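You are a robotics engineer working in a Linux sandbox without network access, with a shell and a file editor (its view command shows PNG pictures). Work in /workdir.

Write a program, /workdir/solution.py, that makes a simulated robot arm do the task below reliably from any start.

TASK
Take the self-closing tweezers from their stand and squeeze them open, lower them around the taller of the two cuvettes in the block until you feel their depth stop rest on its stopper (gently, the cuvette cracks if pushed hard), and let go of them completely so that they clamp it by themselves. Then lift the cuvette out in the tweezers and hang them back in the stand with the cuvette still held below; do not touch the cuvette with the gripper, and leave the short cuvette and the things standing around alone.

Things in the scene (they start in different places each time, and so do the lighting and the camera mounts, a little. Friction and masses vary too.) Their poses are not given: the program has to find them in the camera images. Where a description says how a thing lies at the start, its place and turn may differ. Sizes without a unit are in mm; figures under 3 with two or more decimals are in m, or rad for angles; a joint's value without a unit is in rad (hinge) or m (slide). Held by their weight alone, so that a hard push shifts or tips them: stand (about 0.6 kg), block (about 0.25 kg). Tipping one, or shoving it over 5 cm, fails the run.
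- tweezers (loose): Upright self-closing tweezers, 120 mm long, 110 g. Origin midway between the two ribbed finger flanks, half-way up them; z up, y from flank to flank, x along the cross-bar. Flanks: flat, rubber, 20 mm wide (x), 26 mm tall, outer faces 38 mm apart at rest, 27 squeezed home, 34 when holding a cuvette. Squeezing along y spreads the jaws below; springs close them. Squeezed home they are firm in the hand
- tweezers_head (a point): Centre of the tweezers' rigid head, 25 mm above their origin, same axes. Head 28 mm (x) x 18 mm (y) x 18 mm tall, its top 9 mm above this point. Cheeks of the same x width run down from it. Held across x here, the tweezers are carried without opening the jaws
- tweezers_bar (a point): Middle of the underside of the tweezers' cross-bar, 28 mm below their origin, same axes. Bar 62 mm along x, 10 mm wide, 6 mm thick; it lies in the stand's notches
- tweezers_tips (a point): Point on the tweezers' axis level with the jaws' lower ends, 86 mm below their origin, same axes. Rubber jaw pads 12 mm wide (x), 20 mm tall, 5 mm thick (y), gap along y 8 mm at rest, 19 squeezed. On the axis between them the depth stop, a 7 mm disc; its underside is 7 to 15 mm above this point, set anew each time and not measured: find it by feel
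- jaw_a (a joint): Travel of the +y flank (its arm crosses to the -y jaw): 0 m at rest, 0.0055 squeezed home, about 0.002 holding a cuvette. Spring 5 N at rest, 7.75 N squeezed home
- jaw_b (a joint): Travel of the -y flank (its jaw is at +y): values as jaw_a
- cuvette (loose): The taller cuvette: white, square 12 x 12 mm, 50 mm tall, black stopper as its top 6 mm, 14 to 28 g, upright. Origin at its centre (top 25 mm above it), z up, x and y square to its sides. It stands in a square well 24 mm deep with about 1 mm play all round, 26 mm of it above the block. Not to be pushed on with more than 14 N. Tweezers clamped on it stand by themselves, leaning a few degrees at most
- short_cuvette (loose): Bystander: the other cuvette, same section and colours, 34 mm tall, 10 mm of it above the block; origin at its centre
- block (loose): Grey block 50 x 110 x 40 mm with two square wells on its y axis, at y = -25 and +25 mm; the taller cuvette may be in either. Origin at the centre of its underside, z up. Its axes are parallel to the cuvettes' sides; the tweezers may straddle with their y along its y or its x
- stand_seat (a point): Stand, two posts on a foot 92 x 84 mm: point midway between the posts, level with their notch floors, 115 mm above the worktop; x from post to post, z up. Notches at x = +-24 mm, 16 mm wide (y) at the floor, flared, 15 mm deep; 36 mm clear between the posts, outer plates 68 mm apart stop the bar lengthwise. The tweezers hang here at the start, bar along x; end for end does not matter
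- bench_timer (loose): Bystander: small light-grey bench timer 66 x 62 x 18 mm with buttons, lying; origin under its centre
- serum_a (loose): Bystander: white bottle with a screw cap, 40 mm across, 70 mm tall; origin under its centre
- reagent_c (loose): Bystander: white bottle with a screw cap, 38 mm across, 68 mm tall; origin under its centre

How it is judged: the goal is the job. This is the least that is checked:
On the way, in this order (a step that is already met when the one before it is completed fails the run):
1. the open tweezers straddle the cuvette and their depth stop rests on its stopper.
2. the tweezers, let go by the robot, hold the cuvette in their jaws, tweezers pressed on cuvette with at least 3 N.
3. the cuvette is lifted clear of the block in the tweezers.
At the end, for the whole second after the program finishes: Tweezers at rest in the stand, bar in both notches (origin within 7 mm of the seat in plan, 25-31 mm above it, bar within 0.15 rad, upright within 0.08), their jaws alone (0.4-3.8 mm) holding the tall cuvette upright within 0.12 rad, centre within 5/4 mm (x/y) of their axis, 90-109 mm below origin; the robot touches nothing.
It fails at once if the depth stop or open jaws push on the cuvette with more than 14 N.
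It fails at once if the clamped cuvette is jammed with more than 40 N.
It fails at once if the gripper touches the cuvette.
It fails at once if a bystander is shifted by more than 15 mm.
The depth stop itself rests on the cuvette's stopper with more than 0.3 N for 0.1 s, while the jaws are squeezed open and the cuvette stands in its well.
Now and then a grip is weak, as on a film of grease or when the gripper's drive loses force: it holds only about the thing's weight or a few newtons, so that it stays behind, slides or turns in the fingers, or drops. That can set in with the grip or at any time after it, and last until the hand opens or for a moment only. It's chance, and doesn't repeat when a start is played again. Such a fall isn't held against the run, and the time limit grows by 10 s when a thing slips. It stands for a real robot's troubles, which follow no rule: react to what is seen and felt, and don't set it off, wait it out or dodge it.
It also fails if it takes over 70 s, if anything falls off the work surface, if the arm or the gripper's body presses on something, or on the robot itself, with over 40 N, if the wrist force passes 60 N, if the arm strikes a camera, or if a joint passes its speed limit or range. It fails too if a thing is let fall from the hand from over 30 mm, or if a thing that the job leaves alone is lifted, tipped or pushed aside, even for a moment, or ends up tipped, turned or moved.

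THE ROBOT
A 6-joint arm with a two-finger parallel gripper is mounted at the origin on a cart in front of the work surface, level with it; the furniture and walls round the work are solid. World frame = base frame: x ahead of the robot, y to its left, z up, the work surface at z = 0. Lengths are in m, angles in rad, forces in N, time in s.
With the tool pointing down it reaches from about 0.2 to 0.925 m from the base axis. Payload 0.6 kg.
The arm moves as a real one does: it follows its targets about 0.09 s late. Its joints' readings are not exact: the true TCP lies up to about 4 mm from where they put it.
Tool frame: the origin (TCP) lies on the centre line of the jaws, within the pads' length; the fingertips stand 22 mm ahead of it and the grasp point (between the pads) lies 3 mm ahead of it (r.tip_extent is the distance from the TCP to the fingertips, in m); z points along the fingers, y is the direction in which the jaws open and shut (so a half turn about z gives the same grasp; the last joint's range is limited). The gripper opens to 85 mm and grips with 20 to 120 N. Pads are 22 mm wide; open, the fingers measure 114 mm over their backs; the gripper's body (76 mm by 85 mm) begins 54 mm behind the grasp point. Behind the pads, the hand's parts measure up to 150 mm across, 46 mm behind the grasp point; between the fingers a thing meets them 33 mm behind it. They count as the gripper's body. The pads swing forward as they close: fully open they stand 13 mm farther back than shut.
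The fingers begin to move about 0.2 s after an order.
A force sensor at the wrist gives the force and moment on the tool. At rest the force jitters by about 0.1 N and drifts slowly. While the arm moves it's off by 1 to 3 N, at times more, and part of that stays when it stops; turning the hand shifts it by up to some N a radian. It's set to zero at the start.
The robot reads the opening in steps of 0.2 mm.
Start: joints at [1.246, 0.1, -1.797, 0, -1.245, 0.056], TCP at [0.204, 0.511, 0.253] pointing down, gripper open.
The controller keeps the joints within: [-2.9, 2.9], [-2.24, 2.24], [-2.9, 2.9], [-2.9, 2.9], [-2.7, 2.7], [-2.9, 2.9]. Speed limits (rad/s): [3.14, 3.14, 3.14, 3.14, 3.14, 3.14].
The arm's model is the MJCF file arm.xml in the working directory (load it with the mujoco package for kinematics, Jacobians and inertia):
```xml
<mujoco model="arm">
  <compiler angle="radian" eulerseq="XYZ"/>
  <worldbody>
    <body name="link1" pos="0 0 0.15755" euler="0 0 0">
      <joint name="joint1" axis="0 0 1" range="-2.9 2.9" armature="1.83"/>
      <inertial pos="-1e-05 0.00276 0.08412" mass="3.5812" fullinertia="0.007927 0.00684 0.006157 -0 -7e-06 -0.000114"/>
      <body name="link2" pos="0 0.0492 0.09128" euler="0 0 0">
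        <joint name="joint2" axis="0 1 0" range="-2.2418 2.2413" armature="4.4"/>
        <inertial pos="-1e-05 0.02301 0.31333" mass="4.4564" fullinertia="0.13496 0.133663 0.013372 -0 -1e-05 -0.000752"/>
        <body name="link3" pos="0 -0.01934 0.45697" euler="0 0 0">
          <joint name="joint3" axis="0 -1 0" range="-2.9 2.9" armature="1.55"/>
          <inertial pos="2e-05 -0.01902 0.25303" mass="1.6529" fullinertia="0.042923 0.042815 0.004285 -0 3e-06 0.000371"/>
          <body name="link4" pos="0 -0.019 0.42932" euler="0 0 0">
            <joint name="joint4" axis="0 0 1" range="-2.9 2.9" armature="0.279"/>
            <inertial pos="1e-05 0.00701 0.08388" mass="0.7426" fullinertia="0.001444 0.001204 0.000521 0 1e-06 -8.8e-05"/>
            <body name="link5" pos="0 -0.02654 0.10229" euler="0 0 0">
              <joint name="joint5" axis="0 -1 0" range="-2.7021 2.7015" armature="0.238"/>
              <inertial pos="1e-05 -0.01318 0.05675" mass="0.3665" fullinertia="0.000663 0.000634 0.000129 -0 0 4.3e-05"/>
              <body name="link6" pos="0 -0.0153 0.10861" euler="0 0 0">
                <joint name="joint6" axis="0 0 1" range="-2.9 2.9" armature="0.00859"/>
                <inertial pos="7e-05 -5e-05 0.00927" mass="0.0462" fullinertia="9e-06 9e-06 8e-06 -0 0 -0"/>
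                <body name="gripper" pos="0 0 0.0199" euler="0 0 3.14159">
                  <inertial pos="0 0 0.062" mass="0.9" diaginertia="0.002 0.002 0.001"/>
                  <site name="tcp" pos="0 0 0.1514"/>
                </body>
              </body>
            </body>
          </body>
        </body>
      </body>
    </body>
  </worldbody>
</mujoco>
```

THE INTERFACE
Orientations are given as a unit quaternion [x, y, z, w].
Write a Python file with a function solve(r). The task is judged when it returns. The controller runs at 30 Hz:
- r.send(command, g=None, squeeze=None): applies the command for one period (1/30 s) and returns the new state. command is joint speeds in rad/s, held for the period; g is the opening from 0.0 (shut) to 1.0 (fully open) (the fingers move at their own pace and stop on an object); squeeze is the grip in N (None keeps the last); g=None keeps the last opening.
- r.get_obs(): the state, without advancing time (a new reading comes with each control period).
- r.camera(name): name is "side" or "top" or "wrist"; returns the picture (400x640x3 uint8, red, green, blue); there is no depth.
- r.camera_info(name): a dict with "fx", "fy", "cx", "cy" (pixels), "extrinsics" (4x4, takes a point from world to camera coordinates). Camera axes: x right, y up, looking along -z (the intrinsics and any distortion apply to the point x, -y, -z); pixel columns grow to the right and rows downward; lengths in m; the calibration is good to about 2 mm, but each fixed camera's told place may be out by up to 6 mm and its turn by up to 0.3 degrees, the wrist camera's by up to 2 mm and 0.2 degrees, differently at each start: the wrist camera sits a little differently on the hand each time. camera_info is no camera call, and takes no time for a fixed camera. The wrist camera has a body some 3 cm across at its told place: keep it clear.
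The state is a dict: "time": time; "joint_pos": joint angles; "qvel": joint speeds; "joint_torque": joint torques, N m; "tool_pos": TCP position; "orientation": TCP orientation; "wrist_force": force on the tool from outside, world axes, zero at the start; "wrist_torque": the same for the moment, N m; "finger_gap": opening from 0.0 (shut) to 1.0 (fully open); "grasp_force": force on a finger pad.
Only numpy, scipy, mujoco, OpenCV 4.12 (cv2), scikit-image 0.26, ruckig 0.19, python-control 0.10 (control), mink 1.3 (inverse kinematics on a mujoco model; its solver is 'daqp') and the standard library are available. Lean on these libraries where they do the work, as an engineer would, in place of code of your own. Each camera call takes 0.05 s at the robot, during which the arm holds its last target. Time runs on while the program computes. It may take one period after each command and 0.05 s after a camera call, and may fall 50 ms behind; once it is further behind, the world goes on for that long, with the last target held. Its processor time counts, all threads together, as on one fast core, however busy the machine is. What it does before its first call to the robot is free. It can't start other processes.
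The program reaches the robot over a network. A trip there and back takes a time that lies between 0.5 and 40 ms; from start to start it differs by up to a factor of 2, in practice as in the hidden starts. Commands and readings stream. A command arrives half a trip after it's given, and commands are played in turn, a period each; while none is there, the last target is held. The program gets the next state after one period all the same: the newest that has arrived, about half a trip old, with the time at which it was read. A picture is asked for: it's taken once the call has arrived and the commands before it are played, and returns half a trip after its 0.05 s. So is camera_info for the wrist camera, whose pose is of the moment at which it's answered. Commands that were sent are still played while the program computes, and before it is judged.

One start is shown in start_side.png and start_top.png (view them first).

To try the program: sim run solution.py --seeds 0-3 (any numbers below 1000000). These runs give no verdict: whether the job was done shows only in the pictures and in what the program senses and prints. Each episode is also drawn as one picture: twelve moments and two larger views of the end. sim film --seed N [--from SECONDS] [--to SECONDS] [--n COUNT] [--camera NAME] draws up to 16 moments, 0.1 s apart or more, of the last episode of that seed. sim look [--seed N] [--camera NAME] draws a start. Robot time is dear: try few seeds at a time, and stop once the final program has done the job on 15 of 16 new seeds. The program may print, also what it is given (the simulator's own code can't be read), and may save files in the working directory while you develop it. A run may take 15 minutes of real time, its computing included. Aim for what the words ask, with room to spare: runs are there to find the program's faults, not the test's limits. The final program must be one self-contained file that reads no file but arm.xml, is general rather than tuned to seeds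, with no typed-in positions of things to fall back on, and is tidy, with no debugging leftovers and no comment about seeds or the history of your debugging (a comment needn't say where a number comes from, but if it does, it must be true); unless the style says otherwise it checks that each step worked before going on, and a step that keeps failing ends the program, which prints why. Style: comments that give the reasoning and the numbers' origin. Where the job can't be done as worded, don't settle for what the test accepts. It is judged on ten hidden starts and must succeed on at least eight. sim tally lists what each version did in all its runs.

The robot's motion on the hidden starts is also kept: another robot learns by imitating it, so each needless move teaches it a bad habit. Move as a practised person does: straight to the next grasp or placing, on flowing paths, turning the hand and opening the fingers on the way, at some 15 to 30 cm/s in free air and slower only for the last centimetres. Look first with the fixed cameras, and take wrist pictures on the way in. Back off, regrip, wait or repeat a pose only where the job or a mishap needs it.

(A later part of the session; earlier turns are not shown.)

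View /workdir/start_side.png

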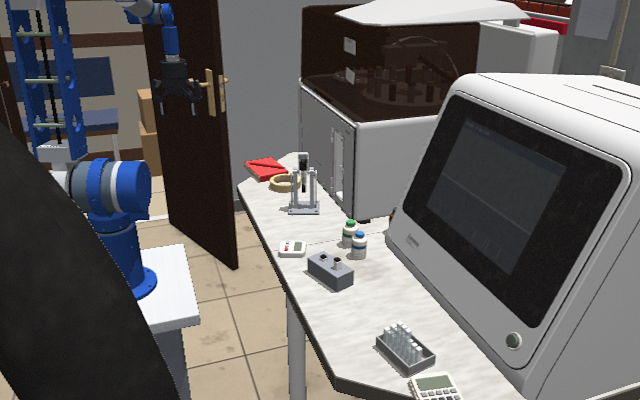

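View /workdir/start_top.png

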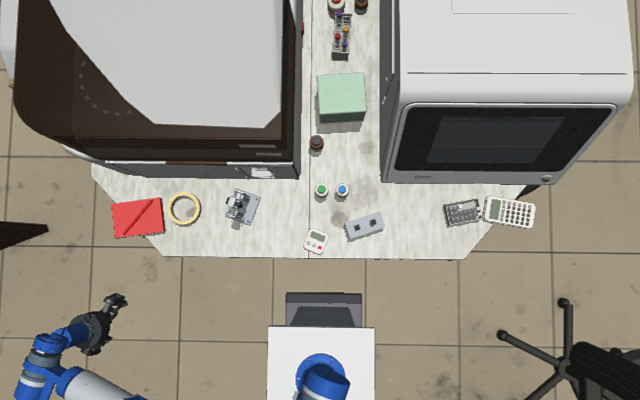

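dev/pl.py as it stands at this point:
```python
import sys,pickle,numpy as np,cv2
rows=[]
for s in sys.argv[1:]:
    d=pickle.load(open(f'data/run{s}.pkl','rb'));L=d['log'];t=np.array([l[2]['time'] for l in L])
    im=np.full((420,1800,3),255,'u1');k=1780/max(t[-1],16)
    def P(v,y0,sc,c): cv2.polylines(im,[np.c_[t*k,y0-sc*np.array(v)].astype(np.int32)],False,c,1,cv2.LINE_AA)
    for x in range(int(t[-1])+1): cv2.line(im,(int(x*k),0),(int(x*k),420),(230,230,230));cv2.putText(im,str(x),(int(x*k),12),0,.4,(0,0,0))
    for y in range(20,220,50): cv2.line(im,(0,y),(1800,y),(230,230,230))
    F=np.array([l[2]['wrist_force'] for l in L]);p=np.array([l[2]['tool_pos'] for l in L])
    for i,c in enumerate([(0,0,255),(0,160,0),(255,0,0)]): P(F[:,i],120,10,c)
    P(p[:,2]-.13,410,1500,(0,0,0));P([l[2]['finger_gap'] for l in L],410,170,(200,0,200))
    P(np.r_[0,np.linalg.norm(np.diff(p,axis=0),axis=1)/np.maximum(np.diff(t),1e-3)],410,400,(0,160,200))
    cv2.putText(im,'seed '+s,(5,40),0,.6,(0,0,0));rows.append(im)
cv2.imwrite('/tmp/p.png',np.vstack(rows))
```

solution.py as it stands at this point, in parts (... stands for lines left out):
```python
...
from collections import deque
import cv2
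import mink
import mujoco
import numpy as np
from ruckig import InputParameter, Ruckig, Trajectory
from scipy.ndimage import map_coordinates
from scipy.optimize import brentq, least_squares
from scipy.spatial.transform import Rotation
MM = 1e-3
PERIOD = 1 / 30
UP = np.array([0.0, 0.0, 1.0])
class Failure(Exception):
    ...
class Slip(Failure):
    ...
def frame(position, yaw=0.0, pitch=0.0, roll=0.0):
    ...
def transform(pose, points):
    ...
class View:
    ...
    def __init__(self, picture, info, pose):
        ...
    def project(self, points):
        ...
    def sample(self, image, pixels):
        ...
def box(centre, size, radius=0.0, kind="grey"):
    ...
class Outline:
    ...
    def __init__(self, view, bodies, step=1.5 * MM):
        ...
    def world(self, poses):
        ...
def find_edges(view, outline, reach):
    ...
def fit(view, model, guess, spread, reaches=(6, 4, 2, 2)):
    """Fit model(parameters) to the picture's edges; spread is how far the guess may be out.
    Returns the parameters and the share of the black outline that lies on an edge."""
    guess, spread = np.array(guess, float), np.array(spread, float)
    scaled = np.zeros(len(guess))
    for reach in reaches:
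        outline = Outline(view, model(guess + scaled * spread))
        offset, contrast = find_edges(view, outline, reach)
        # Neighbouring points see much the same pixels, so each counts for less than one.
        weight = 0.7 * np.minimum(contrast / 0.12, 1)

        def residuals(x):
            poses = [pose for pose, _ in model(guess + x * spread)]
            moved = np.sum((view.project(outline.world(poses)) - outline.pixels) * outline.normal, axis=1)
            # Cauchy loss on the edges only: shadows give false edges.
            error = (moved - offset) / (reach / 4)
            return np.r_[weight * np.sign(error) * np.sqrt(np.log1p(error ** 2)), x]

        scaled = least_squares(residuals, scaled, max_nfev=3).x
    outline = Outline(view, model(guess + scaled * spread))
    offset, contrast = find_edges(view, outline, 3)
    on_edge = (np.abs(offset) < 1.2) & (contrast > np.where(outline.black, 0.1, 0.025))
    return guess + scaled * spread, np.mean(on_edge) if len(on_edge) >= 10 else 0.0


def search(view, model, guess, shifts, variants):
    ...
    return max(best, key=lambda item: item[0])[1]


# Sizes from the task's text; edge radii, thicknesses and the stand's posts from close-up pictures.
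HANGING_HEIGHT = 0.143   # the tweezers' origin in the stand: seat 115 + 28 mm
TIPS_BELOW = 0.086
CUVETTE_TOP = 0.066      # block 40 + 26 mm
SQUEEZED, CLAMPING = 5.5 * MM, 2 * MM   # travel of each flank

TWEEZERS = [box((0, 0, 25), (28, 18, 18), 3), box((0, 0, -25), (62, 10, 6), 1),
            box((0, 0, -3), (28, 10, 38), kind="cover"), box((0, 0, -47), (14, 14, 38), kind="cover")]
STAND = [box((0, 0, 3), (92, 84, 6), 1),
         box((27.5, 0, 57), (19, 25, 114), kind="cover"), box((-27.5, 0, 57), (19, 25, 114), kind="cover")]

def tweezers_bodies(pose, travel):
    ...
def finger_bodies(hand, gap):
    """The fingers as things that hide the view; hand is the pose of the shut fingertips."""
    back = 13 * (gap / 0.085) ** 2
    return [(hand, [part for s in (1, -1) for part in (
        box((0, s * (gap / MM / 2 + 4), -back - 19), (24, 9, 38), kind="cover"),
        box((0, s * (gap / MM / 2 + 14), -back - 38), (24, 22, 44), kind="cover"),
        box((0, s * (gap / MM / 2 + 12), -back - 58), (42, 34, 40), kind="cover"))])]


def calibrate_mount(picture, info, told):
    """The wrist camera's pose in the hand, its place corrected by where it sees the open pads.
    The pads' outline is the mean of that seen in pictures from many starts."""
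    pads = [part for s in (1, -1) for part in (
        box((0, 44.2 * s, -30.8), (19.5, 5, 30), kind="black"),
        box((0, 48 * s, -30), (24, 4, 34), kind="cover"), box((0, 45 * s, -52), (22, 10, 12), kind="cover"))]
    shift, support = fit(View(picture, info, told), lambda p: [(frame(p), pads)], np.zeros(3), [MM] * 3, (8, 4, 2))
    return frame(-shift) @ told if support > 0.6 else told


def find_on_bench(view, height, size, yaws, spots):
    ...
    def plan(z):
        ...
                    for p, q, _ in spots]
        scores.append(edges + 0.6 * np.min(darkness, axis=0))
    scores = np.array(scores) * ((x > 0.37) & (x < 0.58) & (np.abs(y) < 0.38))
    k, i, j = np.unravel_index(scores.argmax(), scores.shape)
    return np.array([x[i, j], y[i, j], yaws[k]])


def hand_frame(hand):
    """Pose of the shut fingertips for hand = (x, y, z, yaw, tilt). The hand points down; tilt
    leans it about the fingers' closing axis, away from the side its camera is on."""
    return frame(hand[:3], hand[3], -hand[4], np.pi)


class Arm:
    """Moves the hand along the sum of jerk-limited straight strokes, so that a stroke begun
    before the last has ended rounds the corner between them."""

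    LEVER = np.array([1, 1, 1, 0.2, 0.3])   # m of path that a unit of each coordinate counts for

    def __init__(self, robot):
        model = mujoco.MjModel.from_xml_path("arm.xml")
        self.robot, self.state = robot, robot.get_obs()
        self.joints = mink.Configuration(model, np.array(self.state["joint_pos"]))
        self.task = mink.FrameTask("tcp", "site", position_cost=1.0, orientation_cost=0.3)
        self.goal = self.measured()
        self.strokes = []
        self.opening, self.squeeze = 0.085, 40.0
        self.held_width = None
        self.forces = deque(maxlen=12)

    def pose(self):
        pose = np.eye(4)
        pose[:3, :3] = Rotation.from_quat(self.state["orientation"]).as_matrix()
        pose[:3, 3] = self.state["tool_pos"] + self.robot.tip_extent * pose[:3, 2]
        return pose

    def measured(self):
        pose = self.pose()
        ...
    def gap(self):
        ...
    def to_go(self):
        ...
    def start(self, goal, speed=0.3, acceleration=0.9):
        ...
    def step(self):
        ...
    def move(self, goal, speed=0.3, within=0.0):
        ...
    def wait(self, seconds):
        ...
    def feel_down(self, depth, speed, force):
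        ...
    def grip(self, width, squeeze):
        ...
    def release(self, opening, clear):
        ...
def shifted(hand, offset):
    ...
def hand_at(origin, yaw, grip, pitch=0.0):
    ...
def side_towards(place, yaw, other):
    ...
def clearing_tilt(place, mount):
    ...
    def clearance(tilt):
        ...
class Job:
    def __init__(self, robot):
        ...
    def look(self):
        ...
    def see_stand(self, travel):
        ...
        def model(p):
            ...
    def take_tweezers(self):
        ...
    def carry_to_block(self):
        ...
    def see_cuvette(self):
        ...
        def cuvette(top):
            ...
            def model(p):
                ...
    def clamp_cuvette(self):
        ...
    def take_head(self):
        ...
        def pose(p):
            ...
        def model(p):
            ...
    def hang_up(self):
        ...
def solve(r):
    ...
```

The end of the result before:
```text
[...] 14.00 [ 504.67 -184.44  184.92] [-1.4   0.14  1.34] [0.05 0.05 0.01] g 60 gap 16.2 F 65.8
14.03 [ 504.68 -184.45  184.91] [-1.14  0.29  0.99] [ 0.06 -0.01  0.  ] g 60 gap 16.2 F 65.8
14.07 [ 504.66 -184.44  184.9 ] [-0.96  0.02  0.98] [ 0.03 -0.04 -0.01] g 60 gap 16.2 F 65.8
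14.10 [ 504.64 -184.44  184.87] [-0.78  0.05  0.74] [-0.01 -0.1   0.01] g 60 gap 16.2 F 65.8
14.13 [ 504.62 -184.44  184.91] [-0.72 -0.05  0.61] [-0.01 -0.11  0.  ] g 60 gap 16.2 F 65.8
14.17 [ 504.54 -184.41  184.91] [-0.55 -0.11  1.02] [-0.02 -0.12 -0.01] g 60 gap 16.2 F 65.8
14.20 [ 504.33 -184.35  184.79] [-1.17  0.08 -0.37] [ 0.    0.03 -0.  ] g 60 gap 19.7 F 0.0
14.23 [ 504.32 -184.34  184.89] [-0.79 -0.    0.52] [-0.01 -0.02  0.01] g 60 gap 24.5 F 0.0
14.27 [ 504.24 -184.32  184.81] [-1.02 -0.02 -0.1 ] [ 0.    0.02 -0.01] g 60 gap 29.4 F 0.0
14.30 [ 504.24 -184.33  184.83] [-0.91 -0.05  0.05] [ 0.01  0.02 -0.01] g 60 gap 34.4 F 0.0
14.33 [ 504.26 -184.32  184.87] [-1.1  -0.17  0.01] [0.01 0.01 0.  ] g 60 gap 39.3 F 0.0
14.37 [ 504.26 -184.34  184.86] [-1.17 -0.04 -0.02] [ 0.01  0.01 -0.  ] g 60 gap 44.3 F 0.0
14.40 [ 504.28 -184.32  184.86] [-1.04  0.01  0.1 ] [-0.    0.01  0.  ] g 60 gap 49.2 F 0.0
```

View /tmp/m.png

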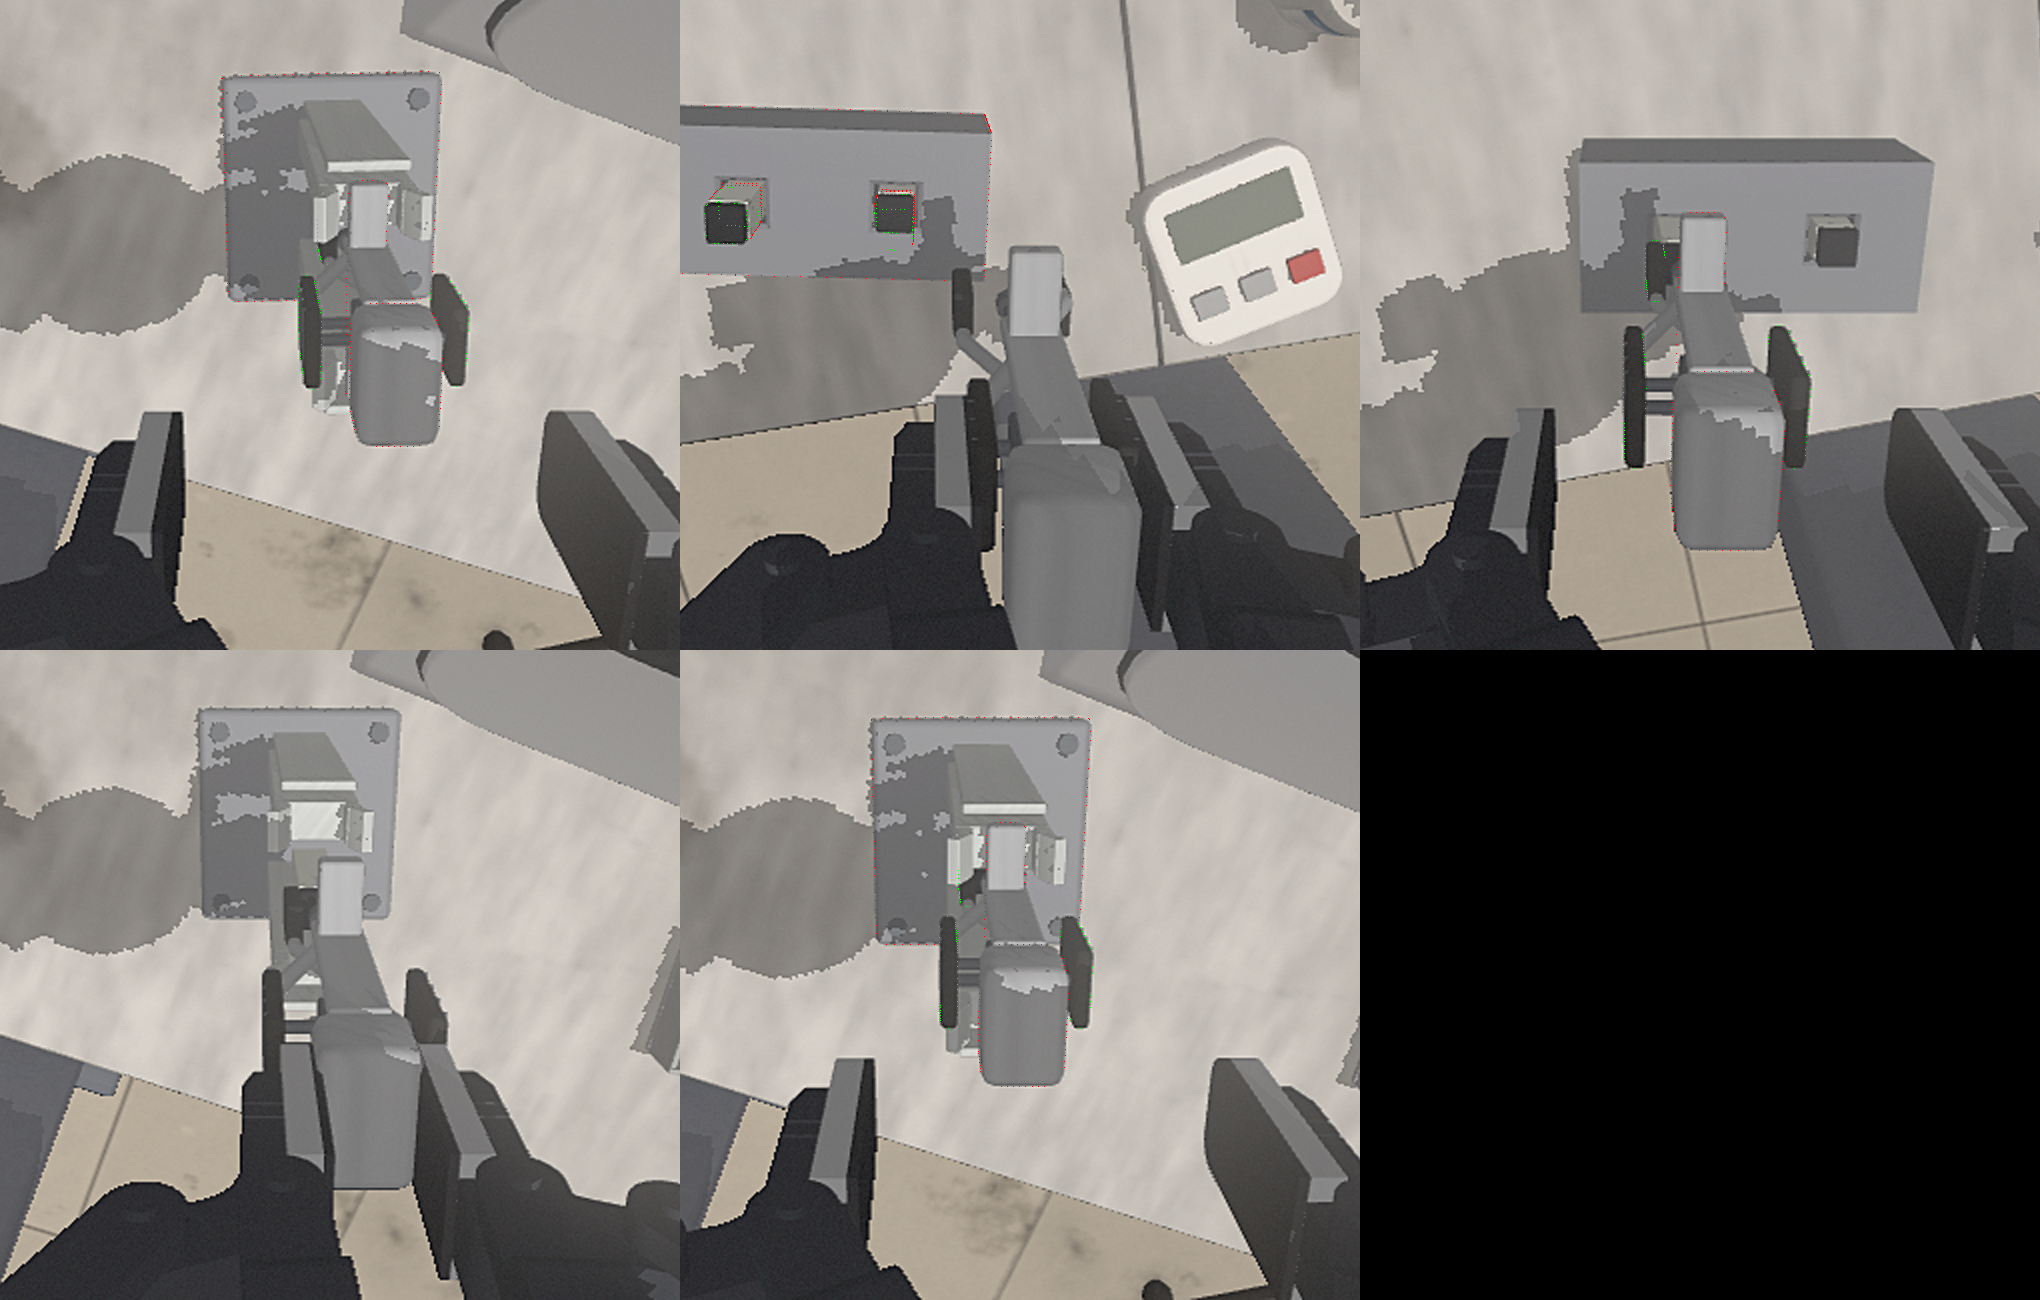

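```bash
cd /workdir; python - <<'E'
s=open('solution.py').read()
s=s.replace('''    Returns the parameters and the share of the black outline that lies on an edge."""''','''    Returns the parameters and the shares of the whole outline and of its black parts that
    lie on an edge."""''')
s=s.replace('''    return guess + scaled * spread, np.mean(on_edge) if len(on_edge) >= 10 else 0.0
''','''    black = on_edge[outline.black]
    return guess + scaled * spread, on_edge.sum() / max(len(on_edge), 20), black.sum() / max(len(black), 10)
''').replace("shift, support = fit(","shift, support, _ = fit(").replace("CLAMPING = 5.5 * MM, 2 * MM   # travel of each flank","CLAMPING = 5.5 * MM, 1.5 * MM   # travel of each flank; the rubber jaws give a little")
a=s.index('def hand_frame')
s=s[:a]+'''def hand_frame(hand):
    """Pose of the shut fingertips for hand = (x, y, z, yaw, tilt). The hand points down; tilt
    leans it about the fingers' closing axis, away from the side its camera is on."""
    return frame(hand[:3], hand[3], -hand[4], np.pi)


def held_pose(hand, grip):
    """The tweezers' pose in a hand; grip is the fingertips' (x, z, tilt) in the tweezers' axes."""
    return hand @ np.linalg.inv(hand_frame((grip[0], 0, grip[1], 0, grip[2])))


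def locate_in_hand(view, hand, gap, grip, travel):
    """The grip as the picture shows it. The flat pads leave the tweezers free only to slide
    and turn between them, and what makes them slide is mostly their weight."""
    def model(p):
        return tweezers_bodies(held_pose(hand @ frame((0, p[3], 0)), p), travel) + finger_bodies(hand, gap)

    spread = [2 * MM, 4 * MM, 0.03, 0.3 * MM]
    p, support, _ = fit(view, model, np.r_[grip, 0], spread, (4, 3, 2))
    print("  near", (p[:3]-grip)*1e3, support)
    if True:
        turns = [(0, 8 * MM, turn, 0) for turn in (-0.08, -0.04, 0, 0.04, 0.08)]
        guess = search(view, model, np.r_[grip, 0], (5 * MM, 12 * MM), turns)
        p, support = max((p, support), fit(view, model, guess, spread, (4, 3, 2))[:2], key=lambda item: item[1])
    return p[:3], support
'''+s[s.index('\n\nclass Arm'):]
open('solution.py','w').write(s)
E
cat > dev/t2.py <<'E'
import sys;sys.path.insert(0,'.')
from solution import *
import pickle,time
np.set_printoptions(precision=2,suppress=True,linewidth=200)
for s,t in [(0,0),(1,0),(2,.0235),(3,.0808),(4,.2715),(5,0),(14,.3916)]:
    d=pickle.load(open(f'data/run{s}.pkl','rb'));info=d['fits'][0][1];mount=frame(-d['fits'][0][4][0])@d['fits'][0][2]
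    tip=.016+.011*np.sin(t)
    for k,grip,tr in [(3,[.01*np.tan(t),-.01,t],SQUEEZED),(5,[(.025-tip)*np.tan(t),tip,t],CLAMPING)]:
        n,im,o=d['pics'][k];t0=time.time()
        g,sup=locate_in_hand(View(im,info,mount),np.eye(4),o['finger_gap']*.085,np.array(grip),tr)
        print(s,k,(g-grip)*1e3,round(sup,2),round(time.time()-t0,2))
E
OMP_NUM_THREADS=1 python dev/t2.py
```

```text
  near [-0.54 -0.25  1.34] 0.7368421052631579
0 3 [-0.54 -0.25  1.34] 0.74 0.07
  near [-0.66 -1.47  2.03] 0.873015873015873
0 5 [-0.7  -1.53  2.08] 0.88 0.06
  near [-0.33  0.73 -1.32] 0.8403361344537815
1 3 [-0.33  0.73 -1.32] 0.84 0.06
  near [-0.78  1.86 -3.81] 0.8307692307692308
1 5 [-0.7   2.08 -5.36] 0.84 0.06
  near [-0.69 -0.45 -3.64] 0.8521739130434782
2 3 [-0.69 -0.45 -3.64] 0.85 0.07
  near [-0.72 -1.13 -2.27] 0.8333333333333334
2 5 [-0.72 -1.13 -2.27] 0.83 0.07
  near [-0.91 -1.    0.4 ] 0.8859649122807017
3 3 [-0.91 -1.    0.4 ] 0.89 0.07
  near [-0.37 -0.88 -1.97] 0.8991596638655462
3 5 [-0.37 -0.88 -1.97] 0.9 0.06
  near [-0.22  2.07 -1.04] 0.8105263157894737
4 3 [-0.22  2.07 -1.04] 0.81 0.06
  near [ 0.38 -1.29 -0.57] 0.8571428571428571
4 5 [ 0.35 -1.56 -0.63] 0.87 0.06
  near [-0.81 -0.62  0.01] 0.875
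5 3 [-0.81 -0.62  0.01] 0.88 0.07
  near [-0.87 -1.52 -2.31] 0.8571428571428571
5 5 [-0.87 -1.52 -2.31] 0.86 0.07
  near [-0.05  2.66 -0.41] 0.8028169014084507
14 3 [-0.19  0.16 17.89] 0.86 0.06
  near [-0.39 -3.05 -5.28] 0.8222222222222222
14 5 [-0.39 -3.05 -5.28] 0.82 0.06
```

```bash
cd /workdir; cat > dev/t3.py <<'E'
import sys;sys.path.insert(0,'.')
from solution import *
import pickle,time
out=[]
for s,t in [(0,0),(5,0),(4,.2715),(14,.3916)]:
    d=pickle.load(open(f'data/run{s}.pkl','rb'));info=d['fits'][0][1];mount=frame(-d['fits'][0][4][0])@d['fits'][0][2]
    tip=.016+.011*np.sin(t)
    for k,grip,tr in [(3,[.01*np.tan(t),-.01,t],SQUEEZED),(5,[(.025-tip)*np.tan(t),tip,t],CLAMPING)]:
        n,im,o=d['pics'][k];v=View(im,info,mount)
        ol=Outline(v,tweezers_bodies(held_pose(np.eye(4),grip),tr)+finger_bodies(np.eye(4),o['finger_gap']*.085))
        big=cv2.resize((255*(im[170:,310:450,::-1]/255.)**.6).astype('u1'),None,fx=3.5,fy=3.5,interpolation=cv2.INTER_CUBIC)
        for q,b in zip(ol.pixels,ol.black): cv2.circle(big,tuple(np.round((q-[310,170]+.5)*3.5-.5).astype(int)),1,(0,255,0) if b else (0,0,255),-1)
        out.append(big)
cv2.imwrite('/tmp/m.png',np.vstack([np.hstack(out[0::2]),np.hstack(out[1::2])]))
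E
python dev/t3.py
```

View /tmp/m.png

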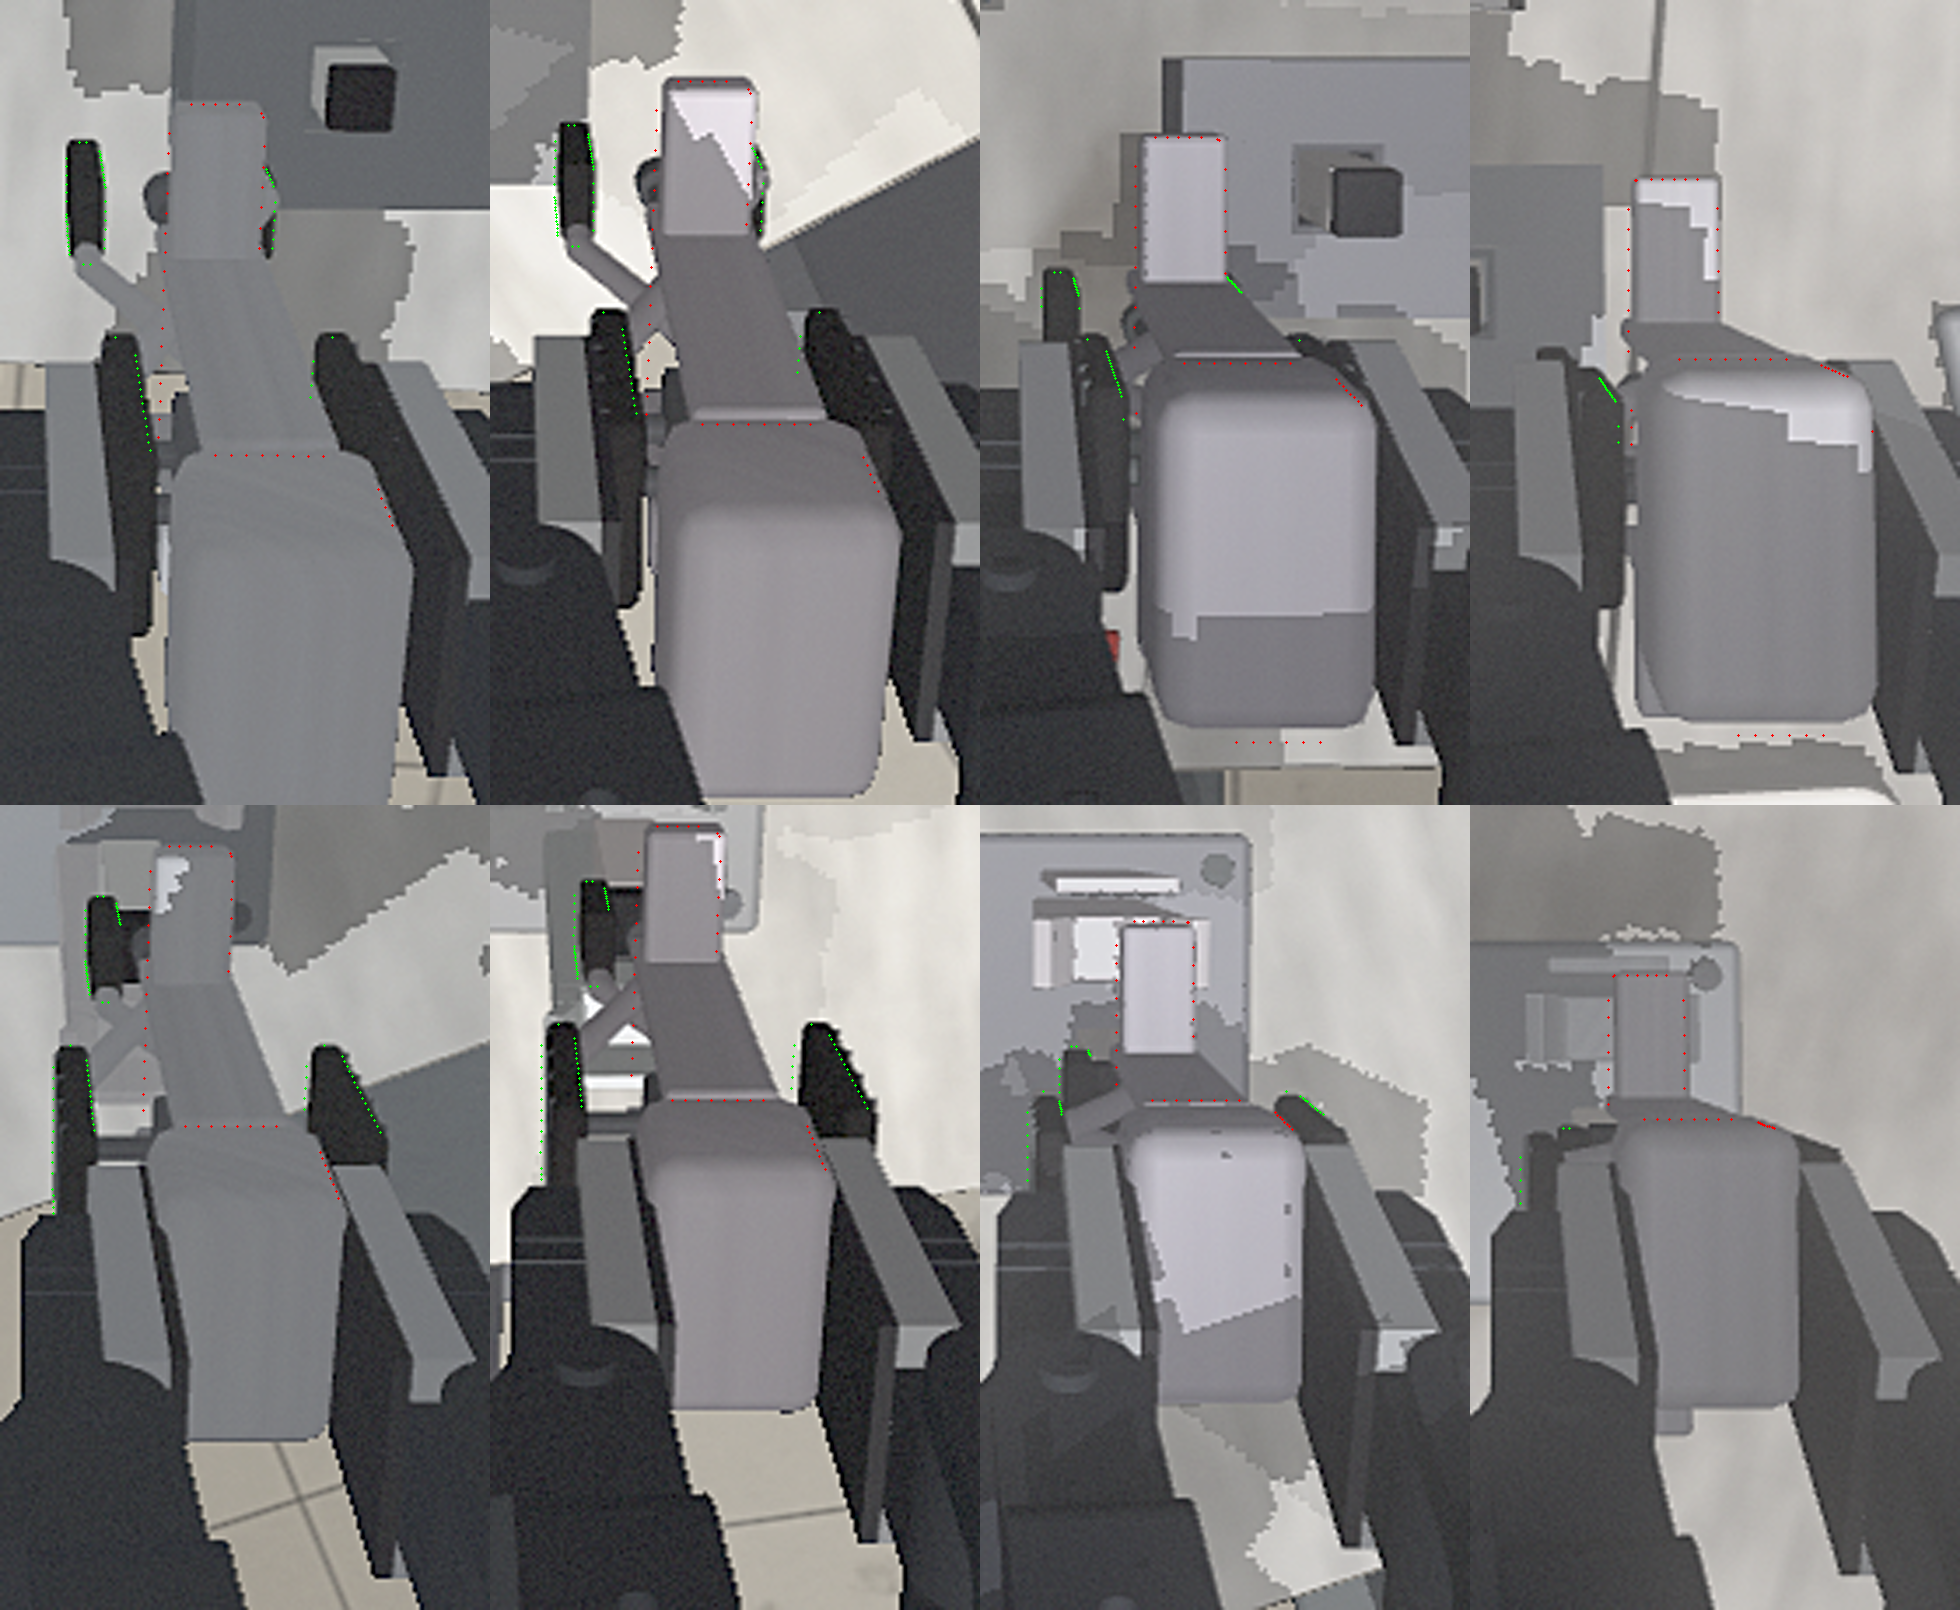

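```bash
cd /workdir; python - <<'E'
s=open('solution.py').read()
s=s.replace('''        box((0, s * (gap / MM / 2 + 4), -back - 19), (24, 9, 38), kind="cover"),
        box((0, s * (gap / MM / 2 + 14), -back - 38), (24, 22, 44), kind="cover"),
        box((0, s * (gap / MM / 2 + 12), -back - 58), (42, 34, 40), kind="cover"))])]''','''        box((0, s * (gap / MM / 2 + 4.5), -back - 20), (23, 8, 38), kind="cover"),
        box((0, s * (gap / MM / 2 + 12), -back - 30), (16, 12, 44), kind="cover"),
        box((0, s * (gap / MM / 2 + 22), -back - 58), (36, 32, 36), kind="cover"))])]''')
open('solution.py','w').write(s)
E
OMP_NUM_THREADS=1 python dev/t2.py; python dev/t3.py
```

View /tmp/m.png

```text
  near [-0.2   0.57  0.21] 0.7865168539325843
0 3 [-0.16  0.66 -0.61] 0.8 0.08
  near [-0.5  -0.59  2.7 ] 0.8740740740740741
0 5 [-0.75 -0.94  5.65] 0.89 0.07
  near [-0.03  1.38 -3.73] 0.8444444444444444
1 3 [-0.03  1.38 -3.73] 0.84 0.07
  near [-0.58  2.66 -3.39] 0.8561151079136691
1 5 [-0.58  2.66 -3.39] 0.86 0.07
  near [-0.11  0.79 -6.49] 0.8314606741573034
2 3 [-0.11  0.79 -6.49] 0.83 0.07
  near [-0.43 -0.34 -4.23] 0.8432835820895522
2 5 [-0.43 -0.34 -4.23] 0.84 0.07
  near [-0.43  0.44 -1.39] 0.8314606741573034
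3 3 [-0.46  0.4  -1.29] 0.84 0.07
  near [-0.45 -0.4   1.26] 0.8661417322834646
3 5 [-0.45 -0.4   1.26] 0.87 0.06
  near [-0.26  1.95 -0.89] 0.8523489932885906
4 3 [-0.26  1.95 -0.89] 0.85 0.06
  near [ 0.42 -0.47  0.06] 0.875
4 5 [ 0.39 -0.65  0.16] 0.89 0.06
  near [-0.31  0.57 -4.54] 0.8192090395480226
5 3 [-0.31  0.57 -4.54] 0.82 0.07
  near [-0.55 -0.53 -4.01] 0.8814814814814815
5 5 [-0.55 -0.53 -4.01] 0.88 0.06
  near [-0.08  2.62 -1.07] 0.8088235294117647
14 3 [-0.08  2.62 -1.07] 0.81 0.06
  near [-0.46 -0.65 -3.49] 0.8615384615384616
14 5 [-0.46 -0.65 -3.49] 0.86 0.06
```

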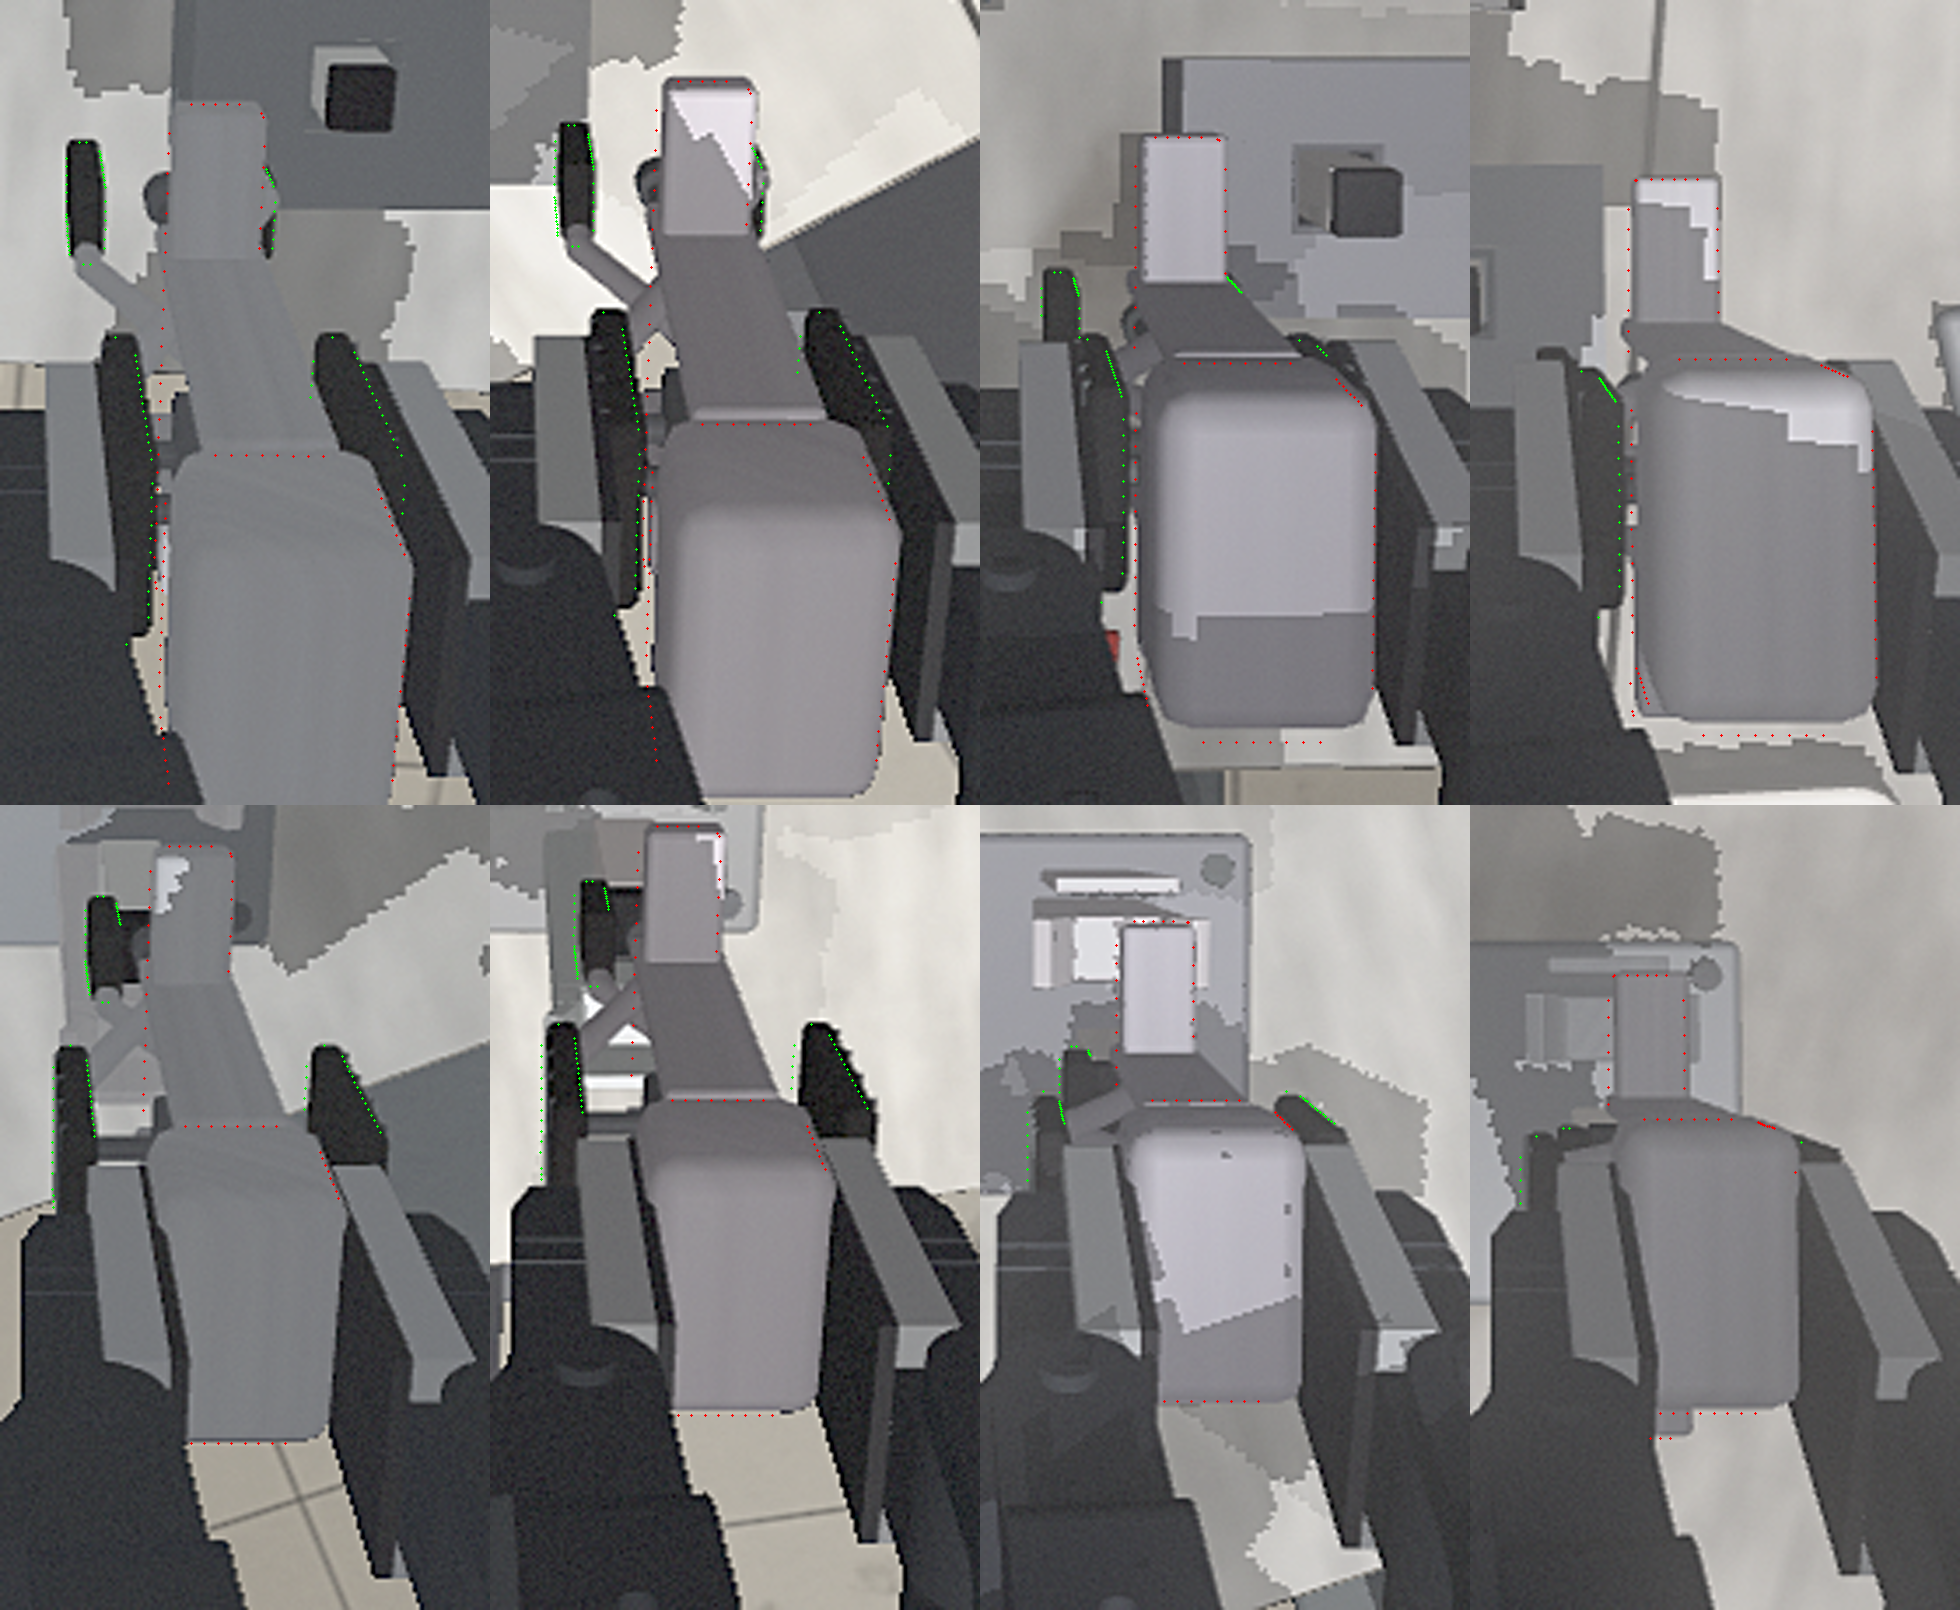

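```bash
cd /workdir; python - <<'E'
s=open('solution.py').read()
a=s.index('    spread = [2 * MM, 4 * MM');b=s.index('\n\nclass Arm')
s=s[:a]+'''    spread, before = [2 * MM, 4 * MM, 0.03, 0.3 * MM], np.r_[grip, 0]
    turns = [(0, 8 * MM, turn, 0) for turn in (-0.1, -0.05, 0, 0.05, 0.1)]
    kept, kept_support, _ = fit(view, model, before, spread, (4, 3, 2))
    slid, slid_support, _ = fit(view, model, search(view, model, before, (5 * MM, 12 * MM), turns), spread, (4, 3, 2))
    return (slid[:3], slid_support) if slid_support > kept_support + 0.04 else (kept[:3], kept_support)
'''+s[b:]
open('solution.py','w').write(s)
t=open('dev/t2.py').read()
t=t[:t.index("        g,sup=")]+'''        v=View(im,info,mount);gap=o['finger_gap']*.085
        g0,sup=locate_in_hand(v,np.eye(4),gap,np.array(grip),tr);row=[]
        for e in [(0,.003,0),(0,.006,0),(0,.012,0),(.002,.016,.03),(0,.002,.05),(-.002,.008,-.1)]:
            g,sup=locate_in_hand(v,np.eye(4),gap,g0-e,tr)
            dd=transform(np.linalg.inv(held_pose(np.eye(4),g0))@held_pose(np.eye(4),g),(0,0,-.086 if k==3 else -.028))-(0,0,-.086 if k==3 else -.028)
            row.append('%5.1f %5.1f %.2f'%(dd[0]*1e3,dd[2]*1e3,sup))
        print(s,k,' | '.join(row))
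'''
open('dev/t4.py','w').write(t)
E
OMP_NUM_THREADS=1 python dev/t4.py
```

```text
0 3   0.0  -0.0 0.80 |   0.0  -0.1 0.80 |   0.0   0.0 0.79 |  -0.1  -0.1 0.81 |   0.1   0.0 0.79 |   0.0  -0.1 0.80
0 5   0.0   0.1 0.88 |   0.1   0.4 0.89 |   0.1   0.3 0.87 |   0.0   0.0 0.87 |   0.1   0.4 0.89 |   0.1   0.3 0.89
1 3   0.0   0.0 0.84 |   0.0   0.0 0.84 |   0.0   0.0 0.84 |  -0.2   0.1 0.76 |   0.0  -0.0 0.84 |   0.0   0.0 0.84
1 5   0.0   0.1 0.85 |   0.0   0.0 0.86 |   0.0   0.1 0.85 |   0.0  -0.0 0.86 |   0.1  -0.1 0.85 |   0.0   0.1 0.85
2 3  -0.1  -0.0 0.83 |   0.1   0.1 0.83 |   0.1   0.1 0.83 |   0.1   0.9 0.77 |   0.1   0.0 0.83 |   0.1   0.1 0.83
2 5   0.0   0.2 0.84 |   0.7  -1.5 0.79 |   0.7  -1.7 0.80 |   0.0  -0.9 0.81 |   0.9  -0.6 0.81 |   0.7  -0.4 0.80
3 3   0.0   0.0 0.84 |   0.2   0.9 0.81 |   0.0   0.1 0.84 |  -0.0  -0.0 0.83 |   0.1   0.0 0.84 |   0.0   0.0 0.84
3 5   0.0   0.0 0.87 |  -0.0  -0.1 0.87 |   0.0   0.0 0.86 |  -0.0  -0.1 0.86 |  -0.0  -0.3 0.87 |   0.0   0.0 0.87
4 3   0.1   0.0 0.85 |  -0.8   0.6 0.80 |  -0.7   0.9 0.79 |   0.2   0.3 0.83 |  -0.8   0.9 0.80 |  -0.9   0.9 0.80
4 5   0.0   0.2 0.89 |   0.0   0.2 0.85 |   0.0   0.0 0.89 |   0.0   0.1 0.91 |   0.0   0.0 0.89 |   0.0   0.0 0.90
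5 3   0.0   0.0 0.82 |  -0.4  -0.2 0.77 |   0.0   0.1 0.82 |  -0.5  -0.2 0.77 |   0.1  -0.0 0.82 |   0.0   0.0 0.81
5 5   0.0   0.2 0.87 |   0.1   0.2 0.87 |   0.1   0.3 0.84 |  -0.0  -0.0 0.89 |   0.1   0.1 0.88 |   0.1   0.3 0.81
14 3   0.0  -0.1 0.82 |  -0.7   0.9 0.76 |  -0.6   0.9 0.75 |  -0.4   0.7 0.76 |  -0.6   0.9 0.75 |  -0.6   0.8 0.75
14 5   0.0   0.1 0.86 |   0.0   0.2 0.86 |  -0.1   8.2 0.55 |  -0.3   7.4 0.57 |   0.0   0.1 0.85 | -11.5   3.5 0.68
```

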